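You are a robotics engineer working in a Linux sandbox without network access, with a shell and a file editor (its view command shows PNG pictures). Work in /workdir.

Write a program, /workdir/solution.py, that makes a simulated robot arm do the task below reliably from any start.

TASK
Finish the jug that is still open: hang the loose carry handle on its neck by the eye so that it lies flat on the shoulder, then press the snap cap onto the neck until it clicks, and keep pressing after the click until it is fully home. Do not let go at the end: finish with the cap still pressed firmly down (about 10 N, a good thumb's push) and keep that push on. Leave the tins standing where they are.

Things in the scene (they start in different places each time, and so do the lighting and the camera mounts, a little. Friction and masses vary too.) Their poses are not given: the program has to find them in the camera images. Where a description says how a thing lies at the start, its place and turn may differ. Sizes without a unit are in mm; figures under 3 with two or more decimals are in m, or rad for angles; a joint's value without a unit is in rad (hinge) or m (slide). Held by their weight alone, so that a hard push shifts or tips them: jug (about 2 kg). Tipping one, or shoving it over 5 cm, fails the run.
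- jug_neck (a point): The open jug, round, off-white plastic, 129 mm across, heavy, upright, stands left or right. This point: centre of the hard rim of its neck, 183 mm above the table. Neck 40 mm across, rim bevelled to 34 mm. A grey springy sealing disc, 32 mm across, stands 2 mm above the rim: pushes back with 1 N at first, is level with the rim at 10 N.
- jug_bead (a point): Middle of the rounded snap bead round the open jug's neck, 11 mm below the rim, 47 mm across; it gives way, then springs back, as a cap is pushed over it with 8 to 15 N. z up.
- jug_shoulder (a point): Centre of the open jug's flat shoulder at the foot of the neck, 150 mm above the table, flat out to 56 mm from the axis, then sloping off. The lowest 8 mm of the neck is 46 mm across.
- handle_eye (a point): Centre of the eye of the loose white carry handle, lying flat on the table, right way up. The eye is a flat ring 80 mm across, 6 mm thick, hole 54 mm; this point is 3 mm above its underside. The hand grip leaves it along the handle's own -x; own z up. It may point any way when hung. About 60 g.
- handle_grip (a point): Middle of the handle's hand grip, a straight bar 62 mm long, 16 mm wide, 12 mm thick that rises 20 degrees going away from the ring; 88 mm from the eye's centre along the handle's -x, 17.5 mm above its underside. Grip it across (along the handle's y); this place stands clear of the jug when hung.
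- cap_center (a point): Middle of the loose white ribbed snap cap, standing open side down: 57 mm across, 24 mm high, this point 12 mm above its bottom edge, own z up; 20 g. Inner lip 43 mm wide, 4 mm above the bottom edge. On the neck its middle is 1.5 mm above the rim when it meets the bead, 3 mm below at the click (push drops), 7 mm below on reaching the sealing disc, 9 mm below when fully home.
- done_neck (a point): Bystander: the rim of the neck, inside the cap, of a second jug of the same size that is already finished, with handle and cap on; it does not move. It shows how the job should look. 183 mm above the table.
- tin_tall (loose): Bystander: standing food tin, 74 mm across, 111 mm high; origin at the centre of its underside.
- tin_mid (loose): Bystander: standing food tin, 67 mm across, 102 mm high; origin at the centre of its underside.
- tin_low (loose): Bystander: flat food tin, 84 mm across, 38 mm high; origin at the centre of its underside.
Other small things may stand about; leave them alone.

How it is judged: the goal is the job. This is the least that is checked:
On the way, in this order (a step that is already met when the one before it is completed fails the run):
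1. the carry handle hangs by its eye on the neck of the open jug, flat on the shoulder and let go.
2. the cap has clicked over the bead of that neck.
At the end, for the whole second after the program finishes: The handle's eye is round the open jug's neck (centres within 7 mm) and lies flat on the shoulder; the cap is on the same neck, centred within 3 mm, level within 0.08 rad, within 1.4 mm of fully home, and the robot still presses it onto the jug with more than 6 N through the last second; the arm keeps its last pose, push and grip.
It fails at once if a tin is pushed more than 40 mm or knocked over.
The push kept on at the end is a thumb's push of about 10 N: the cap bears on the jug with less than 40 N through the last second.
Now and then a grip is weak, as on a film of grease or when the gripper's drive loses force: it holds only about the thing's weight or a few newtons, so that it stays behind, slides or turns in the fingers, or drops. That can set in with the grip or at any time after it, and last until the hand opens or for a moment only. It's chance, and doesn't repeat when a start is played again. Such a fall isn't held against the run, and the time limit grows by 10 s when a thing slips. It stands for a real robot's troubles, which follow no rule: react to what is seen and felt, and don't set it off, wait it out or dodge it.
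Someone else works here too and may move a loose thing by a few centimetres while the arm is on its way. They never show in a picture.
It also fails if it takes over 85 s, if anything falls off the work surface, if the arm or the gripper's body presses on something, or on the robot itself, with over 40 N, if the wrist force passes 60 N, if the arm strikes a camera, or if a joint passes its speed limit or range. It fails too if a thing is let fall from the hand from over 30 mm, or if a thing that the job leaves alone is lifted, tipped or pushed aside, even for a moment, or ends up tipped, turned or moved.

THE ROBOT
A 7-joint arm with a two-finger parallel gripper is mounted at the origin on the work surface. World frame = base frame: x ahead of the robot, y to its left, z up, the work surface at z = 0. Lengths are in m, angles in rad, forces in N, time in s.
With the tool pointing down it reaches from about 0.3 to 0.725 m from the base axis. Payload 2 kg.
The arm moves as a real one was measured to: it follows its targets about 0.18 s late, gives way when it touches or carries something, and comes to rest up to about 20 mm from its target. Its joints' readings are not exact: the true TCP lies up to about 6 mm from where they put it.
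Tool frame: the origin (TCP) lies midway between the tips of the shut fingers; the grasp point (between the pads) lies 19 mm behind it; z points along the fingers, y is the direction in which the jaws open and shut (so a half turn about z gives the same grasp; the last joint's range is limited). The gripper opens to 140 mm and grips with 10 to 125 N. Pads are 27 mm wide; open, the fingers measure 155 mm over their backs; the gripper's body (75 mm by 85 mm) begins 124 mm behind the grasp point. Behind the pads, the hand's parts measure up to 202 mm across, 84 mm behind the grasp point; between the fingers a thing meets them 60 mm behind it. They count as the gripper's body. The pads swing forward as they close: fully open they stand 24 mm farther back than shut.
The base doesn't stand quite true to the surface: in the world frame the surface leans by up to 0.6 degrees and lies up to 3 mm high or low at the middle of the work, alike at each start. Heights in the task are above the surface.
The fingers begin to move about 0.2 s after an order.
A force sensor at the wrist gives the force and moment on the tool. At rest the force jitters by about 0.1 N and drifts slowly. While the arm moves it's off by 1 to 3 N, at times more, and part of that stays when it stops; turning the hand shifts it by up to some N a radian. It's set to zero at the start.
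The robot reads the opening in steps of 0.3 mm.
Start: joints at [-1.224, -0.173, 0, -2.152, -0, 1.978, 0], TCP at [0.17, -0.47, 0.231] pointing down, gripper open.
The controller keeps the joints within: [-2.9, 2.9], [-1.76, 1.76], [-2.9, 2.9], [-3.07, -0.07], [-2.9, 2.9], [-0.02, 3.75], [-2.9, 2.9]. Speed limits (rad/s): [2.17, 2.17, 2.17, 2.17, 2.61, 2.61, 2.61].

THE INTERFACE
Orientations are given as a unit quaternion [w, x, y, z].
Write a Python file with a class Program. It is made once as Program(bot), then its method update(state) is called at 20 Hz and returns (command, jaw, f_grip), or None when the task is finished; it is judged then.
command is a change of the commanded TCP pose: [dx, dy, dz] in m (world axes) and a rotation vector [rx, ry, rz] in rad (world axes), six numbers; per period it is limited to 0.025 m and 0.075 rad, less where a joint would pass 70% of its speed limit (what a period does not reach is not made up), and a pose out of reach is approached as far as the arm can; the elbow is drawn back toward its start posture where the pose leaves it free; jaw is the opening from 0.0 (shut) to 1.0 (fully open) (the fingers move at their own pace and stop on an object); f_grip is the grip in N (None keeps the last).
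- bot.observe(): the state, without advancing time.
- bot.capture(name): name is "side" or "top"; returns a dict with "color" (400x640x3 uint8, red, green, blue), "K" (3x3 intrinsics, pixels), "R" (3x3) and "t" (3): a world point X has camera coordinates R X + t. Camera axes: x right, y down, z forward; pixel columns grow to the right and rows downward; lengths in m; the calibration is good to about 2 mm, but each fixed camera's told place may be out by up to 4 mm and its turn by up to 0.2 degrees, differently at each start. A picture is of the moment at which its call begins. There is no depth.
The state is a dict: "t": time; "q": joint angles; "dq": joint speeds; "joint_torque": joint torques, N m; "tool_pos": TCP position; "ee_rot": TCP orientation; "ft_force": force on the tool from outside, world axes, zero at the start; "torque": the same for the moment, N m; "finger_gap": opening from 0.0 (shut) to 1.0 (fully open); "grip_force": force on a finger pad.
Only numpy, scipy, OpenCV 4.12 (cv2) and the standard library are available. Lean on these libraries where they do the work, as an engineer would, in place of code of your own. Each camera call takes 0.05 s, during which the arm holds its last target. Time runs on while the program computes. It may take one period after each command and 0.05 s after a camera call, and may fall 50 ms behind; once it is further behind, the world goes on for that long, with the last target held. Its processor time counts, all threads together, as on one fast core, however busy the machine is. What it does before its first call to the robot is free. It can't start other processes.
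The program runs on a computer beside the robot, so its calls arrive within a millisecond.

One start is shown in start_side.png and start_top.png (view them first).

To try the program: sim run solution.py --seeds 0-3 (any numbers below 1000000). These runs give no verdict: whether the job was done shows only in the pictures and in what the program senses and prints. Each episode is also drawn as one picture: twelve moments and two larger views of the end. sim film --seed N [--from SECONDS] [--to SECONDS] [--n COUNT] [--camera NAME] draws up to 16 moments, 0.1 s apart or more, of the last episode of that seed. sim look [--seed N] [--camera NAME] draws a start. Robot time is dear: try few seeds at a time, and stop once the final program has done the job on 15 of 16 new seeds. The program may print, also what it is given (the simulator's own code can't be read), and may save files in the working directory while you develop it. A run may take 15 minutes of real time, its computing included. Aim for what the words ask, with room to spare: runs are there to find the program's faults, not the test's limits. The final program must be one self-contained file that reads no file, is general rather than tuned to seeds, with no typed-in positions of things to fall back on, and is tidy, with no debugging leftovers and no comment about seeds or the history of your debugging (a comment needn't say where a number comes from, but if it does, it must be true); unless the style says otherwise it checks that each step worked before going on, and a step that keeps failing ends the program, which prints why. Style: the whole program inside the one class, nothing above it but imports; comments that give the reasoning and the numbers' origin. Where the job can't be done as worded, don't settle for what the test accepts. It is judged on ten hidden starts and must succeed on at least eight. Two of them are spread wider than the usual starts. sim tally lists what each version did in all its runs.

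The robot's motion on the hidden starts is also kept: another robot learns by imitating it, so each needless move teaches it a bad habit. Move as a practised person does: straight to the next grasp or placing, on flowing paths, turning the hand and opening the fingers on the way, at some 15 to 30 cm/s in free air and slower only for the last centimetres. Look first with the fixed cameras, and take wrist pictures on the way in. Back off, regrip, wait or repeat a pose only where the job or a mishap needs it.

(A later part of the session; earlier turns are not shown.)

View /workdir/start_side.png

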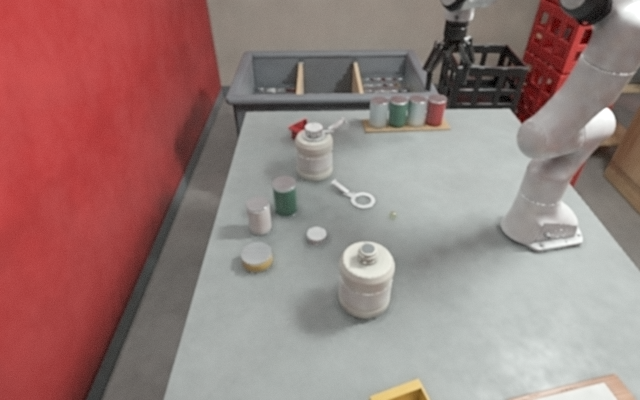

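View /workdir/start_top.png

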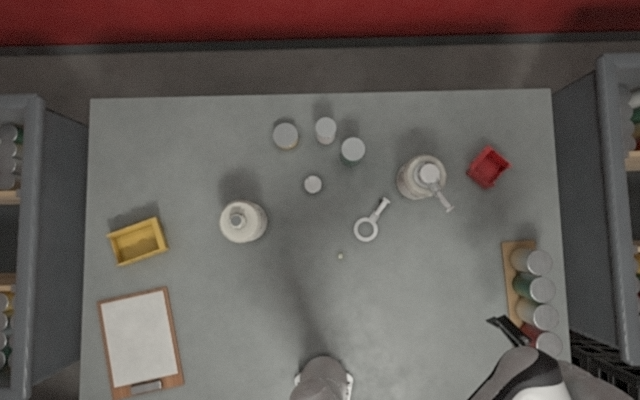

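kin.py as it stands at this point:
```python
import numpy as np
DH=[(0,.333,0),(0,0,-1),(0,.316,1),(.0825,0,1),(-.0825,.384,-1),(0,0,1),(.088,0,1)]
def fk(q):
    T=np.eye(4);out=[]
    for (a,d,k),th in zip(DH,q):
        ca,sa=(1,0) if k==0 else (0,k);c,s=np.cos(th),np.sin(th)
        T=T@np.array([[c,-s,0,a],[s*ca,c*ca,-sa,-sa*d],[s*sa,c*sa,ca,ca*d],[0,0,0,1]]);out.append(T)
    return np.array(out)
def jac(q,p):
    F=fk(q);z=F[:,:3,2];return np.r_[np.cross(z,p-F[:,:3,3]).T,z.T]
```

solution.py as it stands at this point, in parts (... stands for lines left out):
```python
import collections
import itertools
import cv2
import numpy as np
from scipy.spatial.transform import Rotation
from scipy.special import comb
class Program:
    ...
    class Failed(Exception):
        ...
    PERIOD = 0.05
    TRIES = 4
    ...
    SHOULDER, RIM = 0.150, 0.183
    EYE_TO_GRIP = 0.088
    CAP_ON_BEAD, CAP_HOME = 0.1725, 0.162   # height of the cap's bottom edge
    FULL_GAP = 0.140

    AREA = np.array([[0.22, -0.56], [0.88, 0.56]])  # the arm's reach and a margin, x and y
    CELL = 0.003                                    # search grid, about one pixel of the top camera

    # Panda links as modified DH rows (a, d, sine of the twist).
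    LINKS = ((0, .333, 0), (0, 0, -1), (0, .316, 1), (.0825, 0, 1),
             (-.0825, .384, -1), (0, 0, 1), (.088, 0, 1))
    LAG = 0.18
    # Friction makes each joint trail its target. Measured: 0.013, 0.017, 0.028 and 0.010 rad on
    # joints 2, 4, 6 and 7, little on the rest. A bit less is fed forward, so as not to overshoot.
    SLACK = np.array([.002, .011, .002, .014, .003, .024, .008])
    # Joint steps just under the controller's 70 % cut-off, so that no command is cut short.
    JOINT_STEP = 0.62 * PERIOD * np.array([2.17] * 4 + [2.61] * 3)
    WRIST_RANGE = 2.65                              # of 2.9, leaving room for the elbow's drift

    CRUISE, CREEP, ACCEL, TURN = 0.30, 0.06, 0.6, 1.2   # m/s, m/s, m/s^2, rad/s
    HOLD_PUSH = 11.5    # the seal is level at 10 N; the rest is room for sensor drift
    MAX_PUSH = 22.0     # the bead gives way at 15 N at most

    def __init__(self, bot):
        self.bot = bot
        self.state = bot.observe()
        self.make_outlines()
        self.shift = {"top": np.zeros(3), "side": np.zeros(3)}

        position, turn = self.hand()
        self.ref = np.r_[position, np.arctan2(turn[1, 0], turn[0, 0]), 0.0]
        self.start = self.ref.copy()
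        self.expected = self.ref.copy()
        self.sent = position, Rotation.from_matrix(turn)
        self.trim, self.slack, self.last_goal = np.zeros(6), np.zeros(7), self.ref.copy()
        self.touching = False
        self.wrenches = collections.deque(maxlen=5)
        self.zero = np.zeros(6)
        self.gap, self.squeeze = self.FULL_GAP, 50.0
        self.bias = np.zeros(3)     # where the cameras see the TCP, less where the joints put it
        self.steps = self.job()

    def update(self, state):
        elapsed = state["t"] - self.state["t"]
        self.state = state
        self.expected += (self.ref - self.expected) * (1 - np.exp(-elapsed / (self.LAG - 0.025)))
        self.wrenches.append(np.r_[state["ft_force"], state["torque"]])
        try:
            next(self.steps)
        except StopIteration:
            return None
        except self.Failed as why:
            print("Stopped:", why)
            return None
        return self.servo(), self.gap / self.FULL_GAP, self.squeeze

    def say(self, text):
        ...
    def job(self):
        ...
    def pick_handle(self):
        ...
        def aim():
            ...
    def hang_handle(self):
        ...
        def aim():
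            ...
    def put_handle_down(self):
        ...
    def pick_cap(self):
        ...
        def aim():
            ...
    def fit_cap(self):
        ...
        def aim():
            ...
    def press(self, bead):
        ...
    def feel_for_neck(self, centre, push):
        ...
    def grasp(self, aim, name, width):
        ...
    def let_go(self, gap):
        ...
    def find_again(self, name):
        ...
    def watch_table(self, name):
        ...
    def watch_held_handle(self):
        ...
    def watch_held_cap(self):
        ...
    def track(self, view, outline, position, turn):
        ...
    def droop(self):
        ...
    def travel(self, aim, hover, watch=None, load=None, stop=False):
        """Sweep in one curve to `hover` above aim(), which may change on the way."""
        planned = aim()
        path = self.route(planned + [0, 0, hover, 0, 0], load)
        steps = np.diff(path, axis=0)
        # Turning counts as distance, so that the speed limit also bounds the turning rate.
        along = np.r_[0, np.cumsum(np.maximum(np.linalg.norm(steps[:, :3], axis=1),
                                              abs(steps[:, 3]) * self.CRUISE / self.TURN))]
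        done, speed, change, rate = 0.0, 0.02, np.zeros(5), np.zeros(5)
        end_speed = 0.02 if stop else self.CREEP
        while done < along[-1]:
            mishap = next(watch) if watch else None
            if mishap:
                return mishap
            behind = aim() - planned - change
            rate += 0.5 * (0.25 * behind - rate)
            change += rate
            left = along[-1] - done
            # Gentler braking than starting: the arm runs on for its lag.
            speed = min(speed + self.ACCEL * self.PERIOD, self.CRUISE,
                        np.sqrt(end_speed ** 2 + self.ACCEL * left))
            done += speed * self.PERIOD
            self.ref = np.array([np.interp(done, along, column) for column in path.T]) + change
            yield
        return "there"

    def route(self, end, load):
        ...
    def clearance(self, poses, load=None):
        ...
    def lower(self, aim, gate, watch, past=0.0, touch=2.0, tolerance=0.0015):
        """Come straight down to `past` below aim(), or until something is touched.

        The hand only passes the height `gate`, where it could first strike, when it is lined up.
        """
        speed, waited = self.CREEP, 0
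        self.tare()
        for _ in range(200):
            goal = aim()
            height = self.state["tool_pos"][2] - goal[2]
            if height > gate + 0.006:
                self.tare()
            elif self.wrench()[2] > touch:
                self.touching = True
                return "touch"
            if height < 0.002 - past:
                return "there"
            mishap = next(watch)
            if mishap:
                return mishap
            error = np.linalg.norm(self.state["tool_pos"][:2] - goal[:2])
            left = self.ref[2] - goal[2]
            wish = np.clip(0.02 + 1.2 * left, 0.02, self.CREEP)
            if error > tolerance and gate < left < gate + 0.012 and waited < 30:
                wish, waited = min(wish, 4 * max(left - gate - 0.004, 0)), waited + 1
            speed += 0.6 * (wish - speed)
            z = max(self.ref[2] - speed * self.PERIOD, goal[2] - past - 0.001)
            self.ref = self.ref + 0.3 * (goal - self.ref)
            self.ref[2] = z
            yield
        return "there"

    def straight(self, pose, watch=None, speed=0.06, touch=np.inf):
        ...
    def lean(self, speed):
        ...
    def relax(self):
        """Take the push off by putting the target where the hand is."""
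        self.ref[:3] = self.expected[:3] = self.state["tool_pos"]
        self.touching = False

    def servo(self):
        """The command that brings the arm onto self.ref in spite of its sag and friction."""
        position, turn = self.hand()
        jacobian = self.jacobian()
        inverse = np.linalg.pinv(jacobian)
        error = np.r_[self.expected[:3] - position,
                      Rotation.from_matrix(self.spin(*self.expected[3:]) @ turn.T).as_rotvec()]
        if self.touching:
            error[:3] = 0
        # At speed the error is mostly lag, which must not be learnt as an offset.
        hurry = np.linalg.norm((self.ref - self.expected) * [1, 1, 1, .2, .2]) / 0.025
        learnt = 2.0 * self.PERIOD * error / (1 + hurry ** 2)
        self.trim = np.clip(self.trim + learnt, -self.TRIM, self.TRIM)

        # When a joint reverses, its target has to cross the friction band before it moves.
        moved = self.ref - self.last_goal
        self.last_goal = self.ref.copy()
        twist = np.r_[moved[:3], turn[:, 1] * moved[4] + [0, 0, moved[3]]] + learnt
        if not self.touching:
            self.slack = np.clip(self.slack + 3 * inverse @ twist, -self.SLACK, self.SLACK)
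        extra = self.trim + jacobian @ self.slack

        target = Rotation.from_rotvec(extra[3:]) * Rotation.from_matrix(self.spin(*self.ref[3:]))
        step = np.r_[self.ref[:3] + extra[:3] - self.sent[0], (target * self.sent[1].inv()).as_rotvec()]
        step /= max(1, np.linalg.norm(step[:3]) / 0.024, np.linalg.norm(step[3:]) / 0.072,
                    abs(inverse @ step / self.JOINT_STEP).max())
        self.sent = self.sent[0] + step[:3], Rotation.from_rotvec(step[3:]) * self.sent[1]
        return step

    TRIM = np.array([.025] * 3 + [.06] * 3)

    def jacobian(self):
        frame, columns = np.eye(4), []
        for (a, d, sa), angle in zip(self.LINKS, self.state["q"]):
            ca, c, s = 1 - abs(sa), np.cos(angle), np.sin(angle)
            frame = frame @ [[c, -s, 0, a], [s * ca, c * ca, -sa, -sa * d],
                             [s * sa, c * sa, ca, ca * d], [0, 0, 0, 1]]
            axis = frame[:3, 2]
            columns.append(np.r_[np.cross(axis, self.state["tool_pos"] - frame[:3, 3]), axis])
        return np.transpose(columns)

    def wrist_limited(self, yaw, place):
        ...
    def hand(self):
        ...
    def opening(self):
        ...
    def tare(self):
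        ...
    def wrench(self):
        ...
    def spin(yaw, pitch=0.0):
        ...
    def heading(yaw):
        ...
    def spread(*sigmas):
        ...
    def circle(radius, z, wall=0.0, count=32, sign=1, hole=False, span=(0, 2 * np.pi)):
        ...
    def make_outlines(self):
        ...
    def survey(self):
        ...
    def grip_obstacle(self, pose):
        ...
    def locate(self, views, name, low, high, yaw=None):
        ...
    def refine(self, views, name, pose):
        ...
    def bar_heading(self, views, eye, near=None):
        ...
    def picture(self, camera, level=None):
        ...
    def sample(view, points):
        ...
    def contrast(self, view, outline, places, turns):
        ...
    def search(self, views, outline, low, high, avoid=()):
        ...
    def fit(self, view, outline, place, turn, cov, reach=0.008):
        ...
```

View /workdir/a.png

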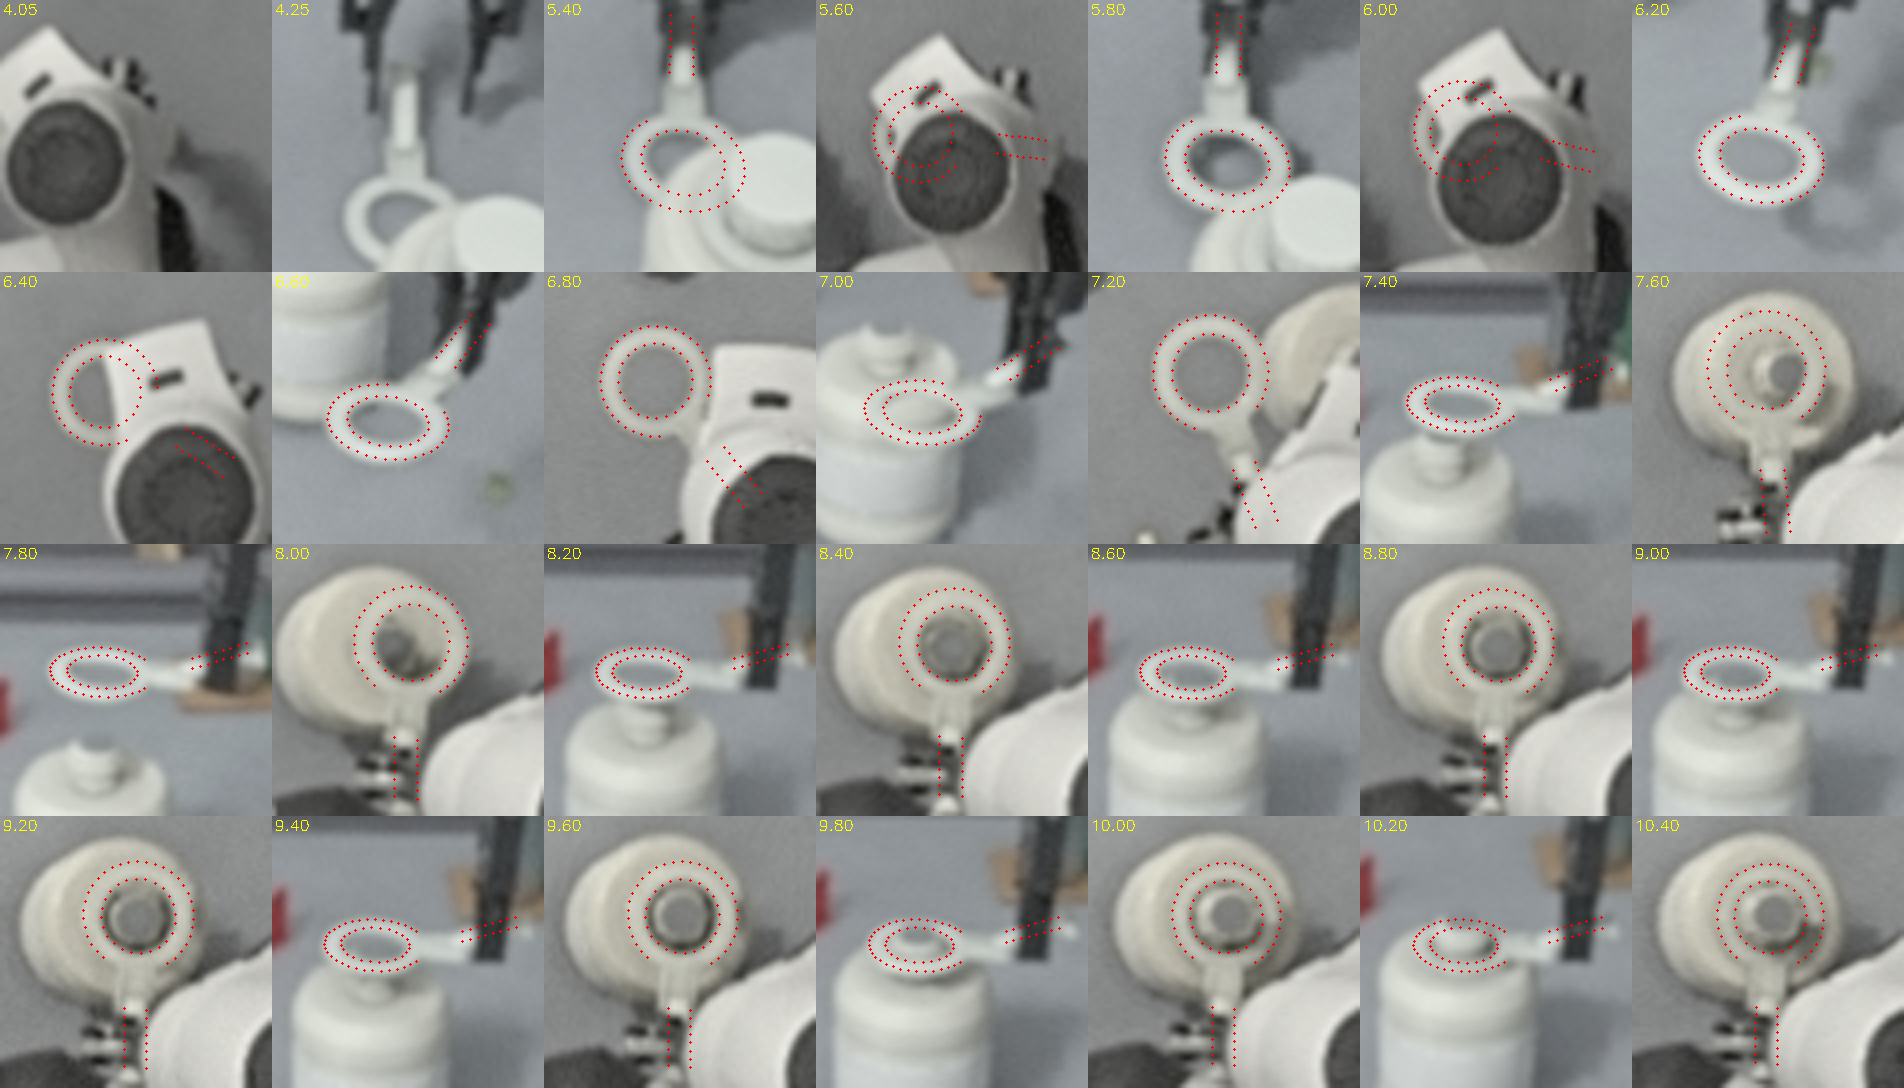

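```bash
cd /workdir; which gcc cc; cat > idn.py <<'E'
import pickle,sys
from kin import *
from scipy.spatial.transform import Rotation as Rot
from scipy.optimize import least_squares
np.set_printoptions(precision=3,suppress=True,linewidth=200)
MS=np.array([4.97,.65,3.23,3.59,1.23,1.67,.74,1.2]);CM=np.array([[0,0,-.05],[0,-.03,0],[.028,.039,-.067],[-.053,.104,.027],[-.012,.041,-.038],[.06,-.014,-.01],[.01,0,.06],[0,0,.18]])
def mass(q):
    F=fk(q);z=F[:,:3,2];M=np.zeros((7,7))
    for i in range(8):
        k=min(i,6);c=F[k,:3,:3]@CM[i]+F[k,:3,3];J=np.cross(z,c-F[:,:3,3]).T;J[:,k+1:]=0;W=z.T.copy();W[:,k+1:]=0;M+=MS[i]*J.T@J+.004*MS[i]*W.T@W
    return M
D=[]
for k in(0,1):
    log,pics,info=pickle.load(open('data/e1_%d.pkl'%k,'rb'))
    Q=np.array([l[0]['q'] for l in log]);t=np.array([l[0]['t'] for l in log]);V=np.array([l[0]['dq'] for l in log]);A=np.gradient(V,t,axis=0)
    for i in range(3,len(log)-1):
        st=log[i][0]
        if abs(st['ft_force'][2])>2.5 or (abs(V[i])>.006).sum()<4 or min(abs(V[i,[1,3,5]]))<.006:continue
        es=[]
        for m in(1,2,3):
            _,c,yaw,_=log[i-m];R=Rot.from_euler('z',yaw)*Rot.from_euler('x',np.pi)
            es.append(np.r_[c-st['tool_pos'],(R*Rot.from_quat(st['ee_rot'],scalar_first=True).inv()).as_rotvec()])
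        F=fk(Q[i]);D.append((es,jac(Q[i],st['tool_pos']),jac(Q[i],F[-1,:3,3]+.107*F[-1,:3,2]),mass(Q[i]),V[i],A[i]))
E,J,Jf,M,V,A=[np.array(x) for x in zip(*D)];print(len(E))
def res(x,Jx):
    Kq=np.diag(np.array([40,30,50,25,35,25,10])*x[0]);Kd=np.diag(np.array([4,6,5,5,3,2,1])*x[1])
    K=Kq+Jx.transpose(0,2,1)@np.diag([x[2]]*3+[x[3]]*3)@Jx;Dd=Kd+Jx.transpose(0,2,1)@np.diag([x[4]]*3+[x[5]]*3)@Jx
    tau=np.einsum('nij,nj->ni',Dd,V)+np.einsum('nij,nj->ni',M+np.eye(7)*x[6],A)+x[7:14]*np.tanh(V/.004)+x[14:21]
    p=np.einsum('nij,nj->ni',J,np.linalg.solve(K,tau[...,None])[...,0])
    return ((E[:,0]+(E[:,1]-E[:,0])*x[21]-p)*[1,1,1,.3,.3,.3]*1000)
for Jx in(J,Jf):
    x0=np.r_[1,1,400,15,37,2,.1,np.ones(7)*.5,np.zeros(7),0]
    r=least_squares(lambda x:np.r_[res(x,Jx).ravel(),(x[0]-1)*100],x0,loss='soft_l1',x_scale='jac');print(r.cost,r.x,res(r.x,Jx).std(0),np.median(abs(res(r.x,Jx)),0))
E
python3 idn.py
```

```text
165
837.2320358878148 [  1.036   1.195 318.134  30.566  27.078   4.552  -0.044   0.527   0.707   1.077   0.278   1.241   1.199   0.62   -0.059  -1.05   -0.055   0.029  -0.186  -0.056   0.116   1.373] [2.158 2.416 1.147 2.141 1.121 2.163] [0.936 1.489 0.31  1.092 0.826 1.629]
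708.0512509123178 [  0.995   1.055 400.626  16.404  38.101   2.039   0.033   0.997   1.317   0.707   0.942   0.81    0.865   0.467  -0.001  -1.262   0.328   0.028  -0.166  -0.078   0.093   1.353] [1.414 2.291 0.752 2.04  0.89  2.284] [0.662 1.517 0.356 1.141 0.488 1.76 ]
which: no gcc in (/usr/local/sbin:/usr/local/bin:/usr/sbin:/usr/bin:/sbin:/bin)
which: no cc in (/usr/local/sbin:/usr/local/bin:/usr/sbin:/usr/bin:/sbin:/bin)
```

```bash
cd /workdir; cat > sur.py <<'E'
import numpy as np,pickle,collections
from kin import *
from scipy.spatial.transform import Rotation as Rot
src=open('idn.py').read();exec(src[src.index('MS='):src.index('D=[]')])
KQ=np.diag([40,30,50,25,35,25,10.]);KD=np.diag([4,6,5,5,3,2,1.]);KX=np.diag([400]*3+[15.]*3);DX=np.diag([37]*3+[2.]*3)
FR=np.array([1.0,1.3,.7,.94,.8,.87,.47]);BI=np.array([0,-1.26,0,0,0,0,0])
def pose(q):
    T=fk(q)[-1];return T[:3,3]+T[:3,2]*.3509,T[:3,:3]
class Arm:
    def __init__(s,fr=FR,bi=BI,g=.04,delay=6):
        s.qt=np.array([-1.224,-.1691,0,-2.1508,0,1.9784,0]);s.q=s.qt.copy();s.v=np.zeros(7);s.t=0;s.p,s.R=pose(s.q);s.buf=collections.deque([s.qt]*delay);s.fr=fr;s.bi=bi;s.g=g;s.f=np.zeros(7);s.prev=s.qt
    def state(s):
        p,R=pose(s.q);return dict(t=s.t,q=s.q.copy(),dq=s.v.copy(),tool_pos=p,ee_rot=Rot.from_matrix(R).as_quat(scalar_first=True),ft_force=np.zeros(3),torque=np.zeros(3),finger_gap=.1,grip_force=0)
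    observe=state
    def step(s,c=None):
        s.prev=s.qt
        if c is not None:
            s.p=s.p+c[:3];s.R=Rot.from_rotvec(c[3:]).as_matrix()@s.R;q=s.qt
            for it in range(2):
                p,M=pose(q);J=jac(q,p);Ji=np.linalg.pinv(J);q=q+Ji@np.r_[s.p-p,Rot.from_matrix(s.R@M.T).as_rotvec()]
                if it==0:q=q-(np.eye(7)-Ji@J)[:,2]*q[2]*s.g
            s.qt=q
        F=fk(s.q);J=jac(s.q,F[-1,:3,3]+.107*F[-1,:3,2]);K=KQ+J.T@KX@J;D=KD+J.T@DX@J;M=mass(s.q)+np.eye(7)*.04;h=.01;Wi=np.linalg.inv(M+h*D)
        for k in range(5):
            s.buf.append(s.prev+(s.qt-s.prev)*(k+1)/5);qt=s.buf.popleft()
            v=Wi@(M@s.v+h*(K@(qt-s.q)-s.bi-s.f))
            for it in range(4):
                for j in range(7):
                    n=min(max(s.f[j]+v[j]/(h*Wi[j,j]),-s.fr[j]),s.fr[j]);v-=h*Wi[:,j]*(n-s.f[j]);s.f[j]=n
            s.v=v;s.q=s.q+h*v
        s.t+=.05
if __name__=='__main__':
    np.set_printoptions(precision=2,suppress=True,linewidth=200)
    for k in(0,1):
      log,pics,info=pickle.load(open('data/e1_%d.pkl'%k,'rb'))
      for dl,g in((2,.04),(4,.04),(6,.04),(4,.03),(4,.05)):
        A=Arm(g=g,delay=dl);E=[];Q=[]
        for st,c,yaw,_ in log:
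            while A.t<st['t']-.01:A.step()
            if abs(st['ft_force'][2])<2 and st['t']<66:E.append(A.state()['tool_pos']-st['tool_pos']);Q.append(A.q[2]-st['q'][2])
            R=(Rot.from_euler('z',yaw)*Rot.from_euler('x',np.pi)).as_matrix()
            A.step(np.r_[c-A.p,Rot.from_matrix(R@A.R.T).as_rotvec()])
        E=np.array(E)*1000;print(k,dl,g,E.mean(0),E.std(0),np.median(abs(E),0),np.std(Q)*100)
E
python3 sur.py
```

```text
0 2 0.04 [ 2.03 -0.08  0.57] [2.42 4.97 3.65] [1.55 1.1  1.15] 0.5217989585771591
0 4 0.04 [ 1.91 -0.11  0.58] [2.   3.5  2.65] [1.54 1.09 1.11] 0.44717730850130183
0 6 0.04 [ 1.78 -0.14  0.58] [1.74 2.15 1.74] [1.54 1.07 1.12] 0.39398420951780716
0 4 0.03 [ 1.55 -0.49  0.58] [2.03 3.71 2.64] [0.92 1.62 1.12] 1.1839151208608232
0 4 0.05 [2.1  0.1  0.58] [2.   3.44 2.65] [1.93 0.89 1.11] 1.3694357892022218
1 2 0.04 [ 1.21  0.58 -0.21] [2.32 4.17 3.39] [0.7  0.68 0.58] 0.6912765211955665
1 4 0.04 [ 1.07  0.41 -0.21] [1.71 2.83 2.39] [0.7  0.66 0.56] 0.6126748683025102
1 6 0.04 [ 0.92  0.24 -0.22] [1.23 1.54 1.46] [0.68 0.65 0.4 ] 0.5549968104519667
1 4 0.03 [ 1.26 -0.08 -0.22] [1.63 2.94 2.38] [0.98 0.65 0.56] 1.7143813539221335
1 4 0.05 [ 0.88  0.76 -0.21] [1.82 2.79 2.39] [0.76 0.87 0.55] 1.8360237725560982
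```

```bash
cd /workdir; python3 - <<'E'
s=open('solution.py').read()
def rep(a,b,new):
    global s
    i=s.index(a);j=s.index(b,i);s=s[:i]+new+s[j:]
rep("    LAG = 0.18","    # Joint steps just",'''    LAG = 0.18
    # Fitted to logged moves: the arm acts as springs on its joints plus one on its flange
    # (N m/rad, N/m), working against joint friction and a slight sag of the shoulder (N m).
    JOINT_SPRING = np.diag([40, 30, 50, 25, 35, 25, 10])
    FLANGE_SPRING = np.diag([400, 400, 400, 15, 15, 15])
    FRICTION = np.array([1.0, 1.3, 0.7, 0.95, 0.8, 0.85, 0.45])
    SAG = np.array([0, -1.25, 0, 0, 0, 0, 0])
    FLANGE = 0.244                                  # its height above the TCP
    MAX_TRIM = np.array([.02] * 3 + [.05] * 3)
    KI,KP,V0,FF,HUR,AFF,SIDE,LP=1.5,2.0,.015,.9,.012,0.0,.4,.5
''')
s=s.replace("    TRIM = np.array([.025] * 3 + [.06] * 3)\n\n","")
s=s.replace("self.trim, self.slack, self.last_goal = np.zeros(6), np.zeros(7), self.ref.copy()","self.trim, self.sliding = np.zeros(6), np.zeros(7)")
s=s.replace("        self.expected = self.ref.copy()\n","        self.midway, self.expected = self.ref.copy(), self.ref.copy()\n")
s=s.replace("        self.expected += (self.ref - self.expected) * (1 - np.exp(-elapsed / (self.LAG - 0.025)))\n",'''        # Where the arm should be by now: its target, seen through the lag in two stages.
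        for _ in range(round(elapsed / 0.01)):
            self.midway += (self.ref - self.midway) * 0.02 / self.LAG
            self.expected += (self.midway - self.expected) * 0.02 / self.LAG
''')
s=s.replace("self.ref[:3] = self.expected[:3] = self","self.ref[:3] = self.midway[:3] = self.expected[:3] = self")
rep("        jacobian = self.jacobian()","        target = Rotation",'''        jacobian = self.jacobian(position)
        inverse = np.linalg.pinv(jacobian)
        error = np.r_[self.expected[:3] - position,
                      Rotation.from_matrix(self.spin(*self.expected[3:]) @ turn.T).as_rotvec()]
        if not self.touching:
            ahead = self.ref - self.expected
            twist = np.r_[ahead[:3], turn[:, 1] * ahead[4] + [0, 0, ahead[3]]] / self.LAG
            # At speed the error is mostly inertia, which must not be learnt as an offset.
            calm = 1 / (1 + (np.linalg.norm(ahead * [1, 1, 1, .2, .2]) / self.HUR) ** 4)
            self.trim += self.KI * self.PERIOD * calm * error
            self.trim = np.clip(self.trim, -self.MAX_TRIM, self.MAX_TRIM)
            # Which way each joint is to slide; the elbow's own drift is taken as it is measured.
            rates = self.state["dq"] + inverse @ (twist + self.KP * error - jacobian @ self.state["dq"])
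            self.sliding += self.LP * (np.tanh(rates / self.V0) - self.sliding)
        flange = self.jacobian(position + self.FLANGE * turn[:, 2])
        spring = self.JOINT_SPRING + flange.T @ self.FLANGE_SPRING @ flange
        drag = self.FF * self.FRICTION * self.sliding + self.SAG
        extra = self.trim + jacobian @ np.linalg.solve(spring, drag)
        extra[:3] += self.AFF*(self.ref-2*self.midway+self.expected)[:3]

''')
s=s.replace("def jacobian(self):","def jacobian(self, point):").replace('np.cross(axis, self.state["tool_pos"] - frame','np.cross(axis, point - frame')
rep("        done, speed, change, rate","            mishap = next(watch)",'''        # Slow down for bends, and in time for them and for the end.
        bend = np.linalg.norm(np.gradient(np.gradient(path[:, :3], along, axis=0), along, axis=0), axis=1)
        limit = np.minimum(np.sqrt(self.SIDE / (bend + 1e-6)), self.CRUISE)
        limit[-1] = 0.02 if stop else self.CREEP
        for i in reversed(range(len(limit) - 1)):
            limit[i] = min(limit[i], np.sqrt(limit[i + 1] ** 2 + 2 * self.SIDE * (along[i + 1] - along[i])))
        done, speed, change, rate = 0.0, 0.02, np.zeros(5), np.zeros(5)
        while done < along[-1]:
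''')
rep("            left = along[-1] - done","            done += speed",'''            speed = min(speed + self.ACCEL * self.PERIOD, np.interp(done, along, limit))
''')
open('solution.py','w').write(s)
E
cat > tune.py <<'E'
import os;os.environ['OPENBLAS_NUM_THREADS']='1';os.environ['OMP_NUM_THREADS']='1'
from sur import *
from solution import Program
import itertools,sys
from multiprocessing import Pool
np.set_printoptions(precision=1,suppress=True,linewidth=200)
def run(a):
    par,seed=a;r=np.random.default_rng(seed)
    A=Arm(FR*r.uniform(.8,1.2,7),BI+r.normal(0,.15,7)*[0,2,0,1,0,.3,0],delay=7);P=Program(A);P.__dict__.update(par)
    sg=r.choice([-1,1]);neck=np.array([r.uniform(.42,.65),sg*r.uniform(.2,.4)]);P.obstacles=[(*neck,.065,.15),(*neck,.03,.186),(.5,-sg*.3,.065,.186)];P.gap=.056
    out=[];tr=[]
    def watch():
        while 1:
            yield None;yield None;yield None;A.step()
    def job():
        for goal,hov,gate,tol in((np.r_[r.uniform(.35,.6),r.uniform(-.12,.12),.006,r.uniform(-1.5,1.5),0],.05,.03,.005),(np.r_[neck-[.088,0],.155,0,0],.057,.035,.002),(np.r_[r.uniform(.48,.68),r.uniform(-.1,.1),.004,0,0],.05,.03,.005),(np.r_[neck,.177,0,0],.036,.0125,.002)):
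            w=watch();t0=A.t;yield from P.travel(lambda:goal,hov,w);t1=A.t;E=[]
            for _ in P.lower(lambda:goal,gate,w,tolerance=tol):
                e=P.state['tool_pos']-goal[:3];tr.append((A.t,e*1000,(P.ref-goal)[2]*1000))
                if e[2]<gate:E.append(np.linalg.norm(e[:2]))
                yield
            t2=A.t
            for _ in range(7):yield
            out.append([t1-t0,t2-t1,max(E)*1000,np.mean(E)*1000,abs(P.state['tool_pos'][2]-goal[2])*1000,1000*np.linalg.norm(Rot.from_matrix(P.hand()[1].T@P.spin(goal[3])).as_rotvec())])
    P.steps=job()
    while (c:=P.update(A.state())) is not None:A.step(c[0])
    if par.get('show'):
        for x in tr:print('%.2f'%x[0],x[1],'%.1f'%x[2])
    return out
if __name__=='__main__':
    with Pool(4) as pool:
        for par in eval(sys.argv[1]):
            o=np.array(pool.map(run,[(par,s) for s in range(1 if par.get('show') else 12)]))
            print(par,'pick',o[:,::2].mean((0,1)).round(2).tolist(),'neck',o[:,1::2].mean((0,1)).round(2).tolist(),o[:,1::2,2].max().round(1))
E
python3 tune.py "[{},dict(KI=1),dict(KI=2.2),dict(KP=0),dict(KP=4),dict(V0=.008),dict(V0=.03),dict(FF=.7),dict(FF=1.05),dict(HUR=.02),dict(HUR=.008),dict(AFF=.7),dict(AFF=1.4),dict(SIDE=.25),dict(LP=.25),dict(LP=1),dict(show=1)]"
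```

```text
3.20 [-0.3  1.6 59.8] 47.0
3.25 [ 0.6  1.4 53.2] 44.0
3.30 [ 0.7  1.1 50.5] 41.0
3.40 [ 0.7  0.6 48.1] 38.0
3.45 [ 0.7 -0.6 43.4] 35.0
3.50 [ 0.4 -0.8 41.2] 32.0
3.60 [ 0.2 -1.  39.1] 29.0
3.65 [-0.1 -1.  34.7] 26.2
3.70 [-0.3 -0.8 32.5] 23.5
3.80 [-0.4 -0.7 30.5] 21.0
3.85 [-0.4 -0.5 26.1] 18.7
3.90 [-0.5 -0.3 24. ] 16.4
4.00 [-0.5 -0.3 22. ] 14.4
4.05 [-0.3 -0.3 18.1] 12.4
4.10 [-0.3 -0.2 16.3] 10.6
4.20 [-0.2 -0.2 14.7] 8.9
4.25 [ 0.2 -0.2 11.6] 7.3
4.30 [ 0.2 -0.1 10.2] 5.8
4.40 [ 0.3 -0.1  8.9] 4.4
4.45 [ 0.5 -0.   6.4] 3.0
4.50 [0.5 0.  5.3] 1.8
4.60 [0.5 0.1 4.2] 0.6
4.65 [0.6 0.2 2.2] -0.4
8.45 [-1.9  0.7 66.7] 54.0
8.50 [-0.6  1.3 60.9] 51.0
8.55 [-0.3  1.  58.2] 48.0
8.65 [-0.   0.7 55.7] 45.0
8.70 [ 0.5  0.3 50.7] 42.0
8.75 [ 0.4 -0.  48.4] 39.0
8.85 [ 0.3 -0.2 46.3] 36.0
8.90 [ 0.3 -0.3 41.8] 33.0
8.95 [ 0.1 -0.3 39.6] 30.0
9.05 [-0.1 -0.4 37.5] 27.1
9.10 [-0.1 -0.2 32.8] 24.4
9.15 [-0.2 -0.3 30.6] 21.8
9.25 [-0.2 -0.3 28.4] 19.4
9.30 [-0.2 -0.2 23.9] 17.2
9.35 [-0.3 -0.3 21.8] 15.0
9.45 [-0.3 -0.3 19.9] 13.0
9.50 [-0.2 -0.3 16.2] 11.2
9.55 [-0.3 -0.3 14.5] 9.4
9.65 [-0.3 -0.3 13. ] 7.8
9.70 [-0.3 -0.2 10.1] 6.3
9.75 [-0.4 -0.2  8.8] 4.8
9.85 [-0.4 -0.2  7.6] 3.5
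9.90 [-0.4 -0.1  5.4] 2.2
9.95 [-0.5 -0.1  4.3] 1.0
10.05 [-0.5 -0.1  3.4] -0.1
13.95 [ 0.3 -2.5 58.5] 47.0
14.05 [ 0.6 -2.8 55.1] 44.0
14.10 [ 1.  -2.  49.4] 41.0
14.15 [ 1.  -1.4 47.1] 38.0
14.25 [ 1.1 -0.7 45.1] 35.0
14.30 [ 1.   0.4 40.9] 32.0
14.35 [ 0.7  0.6 38.9] 29.0
14.45 [ 0.5  0.7 36.9] 26.2
14.50 [ 0.3  0.7 32.5] 23.5
14.55 [ 0.1  0.5 30.3] 21.0
14.65 [ 0.   0.4 28.2] 18.7
14.70 [ 0.1  0.2 23.8] 16.4
14.75 [ 0.   0.1 21.7] 14.4
14.85 [ 0.1  0.1 19.8] 12.4
14.90 [ 0.4  0.  16.1] 10.6
14.95 [ 0.4 -0.  14.4] 8.9
15.05 [ 0.5 -0.1 12.9] 7.3
15.10 [ 0.7 -0.1  9.9] 5.8
15.15 [ 0.7 -0.2  8.6] 4.4
15.25 [ 0.7 -0.2  7.4] 3.0
15.30 [ 0.8 -0.3  5.1] 1.8
15.35 [ 0.7 -0.4  4. ] 0.6
15.45 [ 0.7 -0.4  3. ] -0.4
19.35 [ 0.2  2.  48.5] 33.0
19.45 [ 0.2  2.1 43.8] 30.0
19.50 [ 0.1  1.7 35.5] 27.1
19.55 [-0.1  1.3 32.4] 24.4
19.65 [-0.2  1.  30. ] 21.8
19.70 [-0.2  0.6 26. ] 19.4
19.75 [-0.4  0.4 24.3] 17.2
19.85 [-0.5  0.3 22.9] 15.0
19.90 [-0.6  0.1 19.7] 13.0
19.95 [-0.8  0.1 18.1] 11.2
20.05 [-0.8  0.  16.6] 9.4
20.10 [-0.8  0.  13.3] 7.8
20.15 [-0.8 -0.  11.8] 6.3
20.25 [-0.8 -0.  10.3] 4.8
20.30 [-0.6 -0.   7.5] 3.5
20.35 [-0.6 -0.1  6.2] 2.2
20.45 [-0.6 -0.1  5.1] 1.0
20.50 [-0.5 -0.1  3. ] -0.1
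20.55 [-0.5 -0.1  2. ] -1.0
{} pick [3.26, 1.55, 1.11, 0.76, 1.44, 3.39] neck [2.98, 1.49, 0.96, 0.73, 1.12, 3.78] 1.6
{'KI': 1} pick [3.26, 1.57, 1.15, 0.79, 1.46, 3.79] neck [2.98, 1.48, 0.95, 0.75, 1.14, 4.0] 1.6
{'KI': 2.2} pick [3.26, 1.54, 1.04, 0.7, 1.34, 3.1] neck [2.98, 1.49, 0.95, 0.72, 1.1, 2.95] 1.6
{'KP': 0} pick [3.26, 1.56, 1.53, 1.16, 1.58, 5.29] neck [2.98, 1.72, 1.1, 0.87, 1.14, 4.91] 2.4
{'KP': 4} pick [3.26, 1.55, 0.99, 0.61, 1.34, 2.72] neck [2.98, 1.48, 0.82, 0.57, 1.18, 2.94] 1.5
{'V0': 0.008} pick [3.26, 1.55, 0.93, 0.56, 1.68, 2.52] neck [2.98, 1.48, 0.79, 0.57, 1.43, 2.78] 1.4
{'V0': 0.03} pick [3.26, 1.57, 1.45, 1.09, 1.07, 4.88] neck [2.98, 1.55, 1.3, 1.02, 0.98, 4.81] 2.2
{'FF': 0.7} pick [3.26, 1.56, 1.09, 0.77, 1.51, 3.72] neck [2.98, 1.48, 1.05, 0.83, 1.25, 4.24] 2.2
{'FF': 1.05} pick [3.26, 1.55, 1.19, 0.81, 1.42, 2.85] neck [2.98, 1.5, 0.97, 0.71, 0.98, 3.23] 1.4
{'HUR': 0.02} pick [3.26, 1.54, 1.08, 0.78, 1.43, 3.4] neck [2.98, 1.51, 0.94, 0.67, 1.1, 3.31] 1.5
{'HUR': 0.008} pick [3.26, 1.57, 1.24, 0.86, 1.43, 3.68] neck [2.98, 1.5, 1.05, 0.86, 1.19, 4.0] 1.7
{'AFF': 0.7} pick [3.26, 1.58, 1.04, 0.72, 1.01, 3.4] neck [2.98, 1.5, 0.96, 0.73, 0.74, 3.66] 1.6
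{'AFF': 1.4} pick [3.26, 1.6, 1.02, 0.7, 0.59, 3.51] neck [2.98, 1.55, 0.96, 0.73, 0.33, 3.54] 1.6
{'SIDE': 0.25} pick [3.66, 1.55, 0.99, 0.74, 1.43, 3.32] neck [3.47, 1.49, 0.86, 0.71, 1.21, 3.36] 1.6
{'LP': 0.25} pick [3.26, 1.56, 1.16, 0.73, 1.63, 3.23] neck [2.98, 1.52, 0.98, 0.68, 1.23, 3.56] 1.8
{'LP': 1} pick [3.26, 1.55, 1.06, 0.75, 1.28, 3.43] neck [2.98, 1.48, 0.92, 0.72, 1.04, 3.78] 1.6
{'show': 1} pick [3.33, 1.55, 0.75, 0.49, 1.57, 3.11] neck [3.43, 1.48, 0.65, 0.52, 1.06, 2.59] 0.8
```

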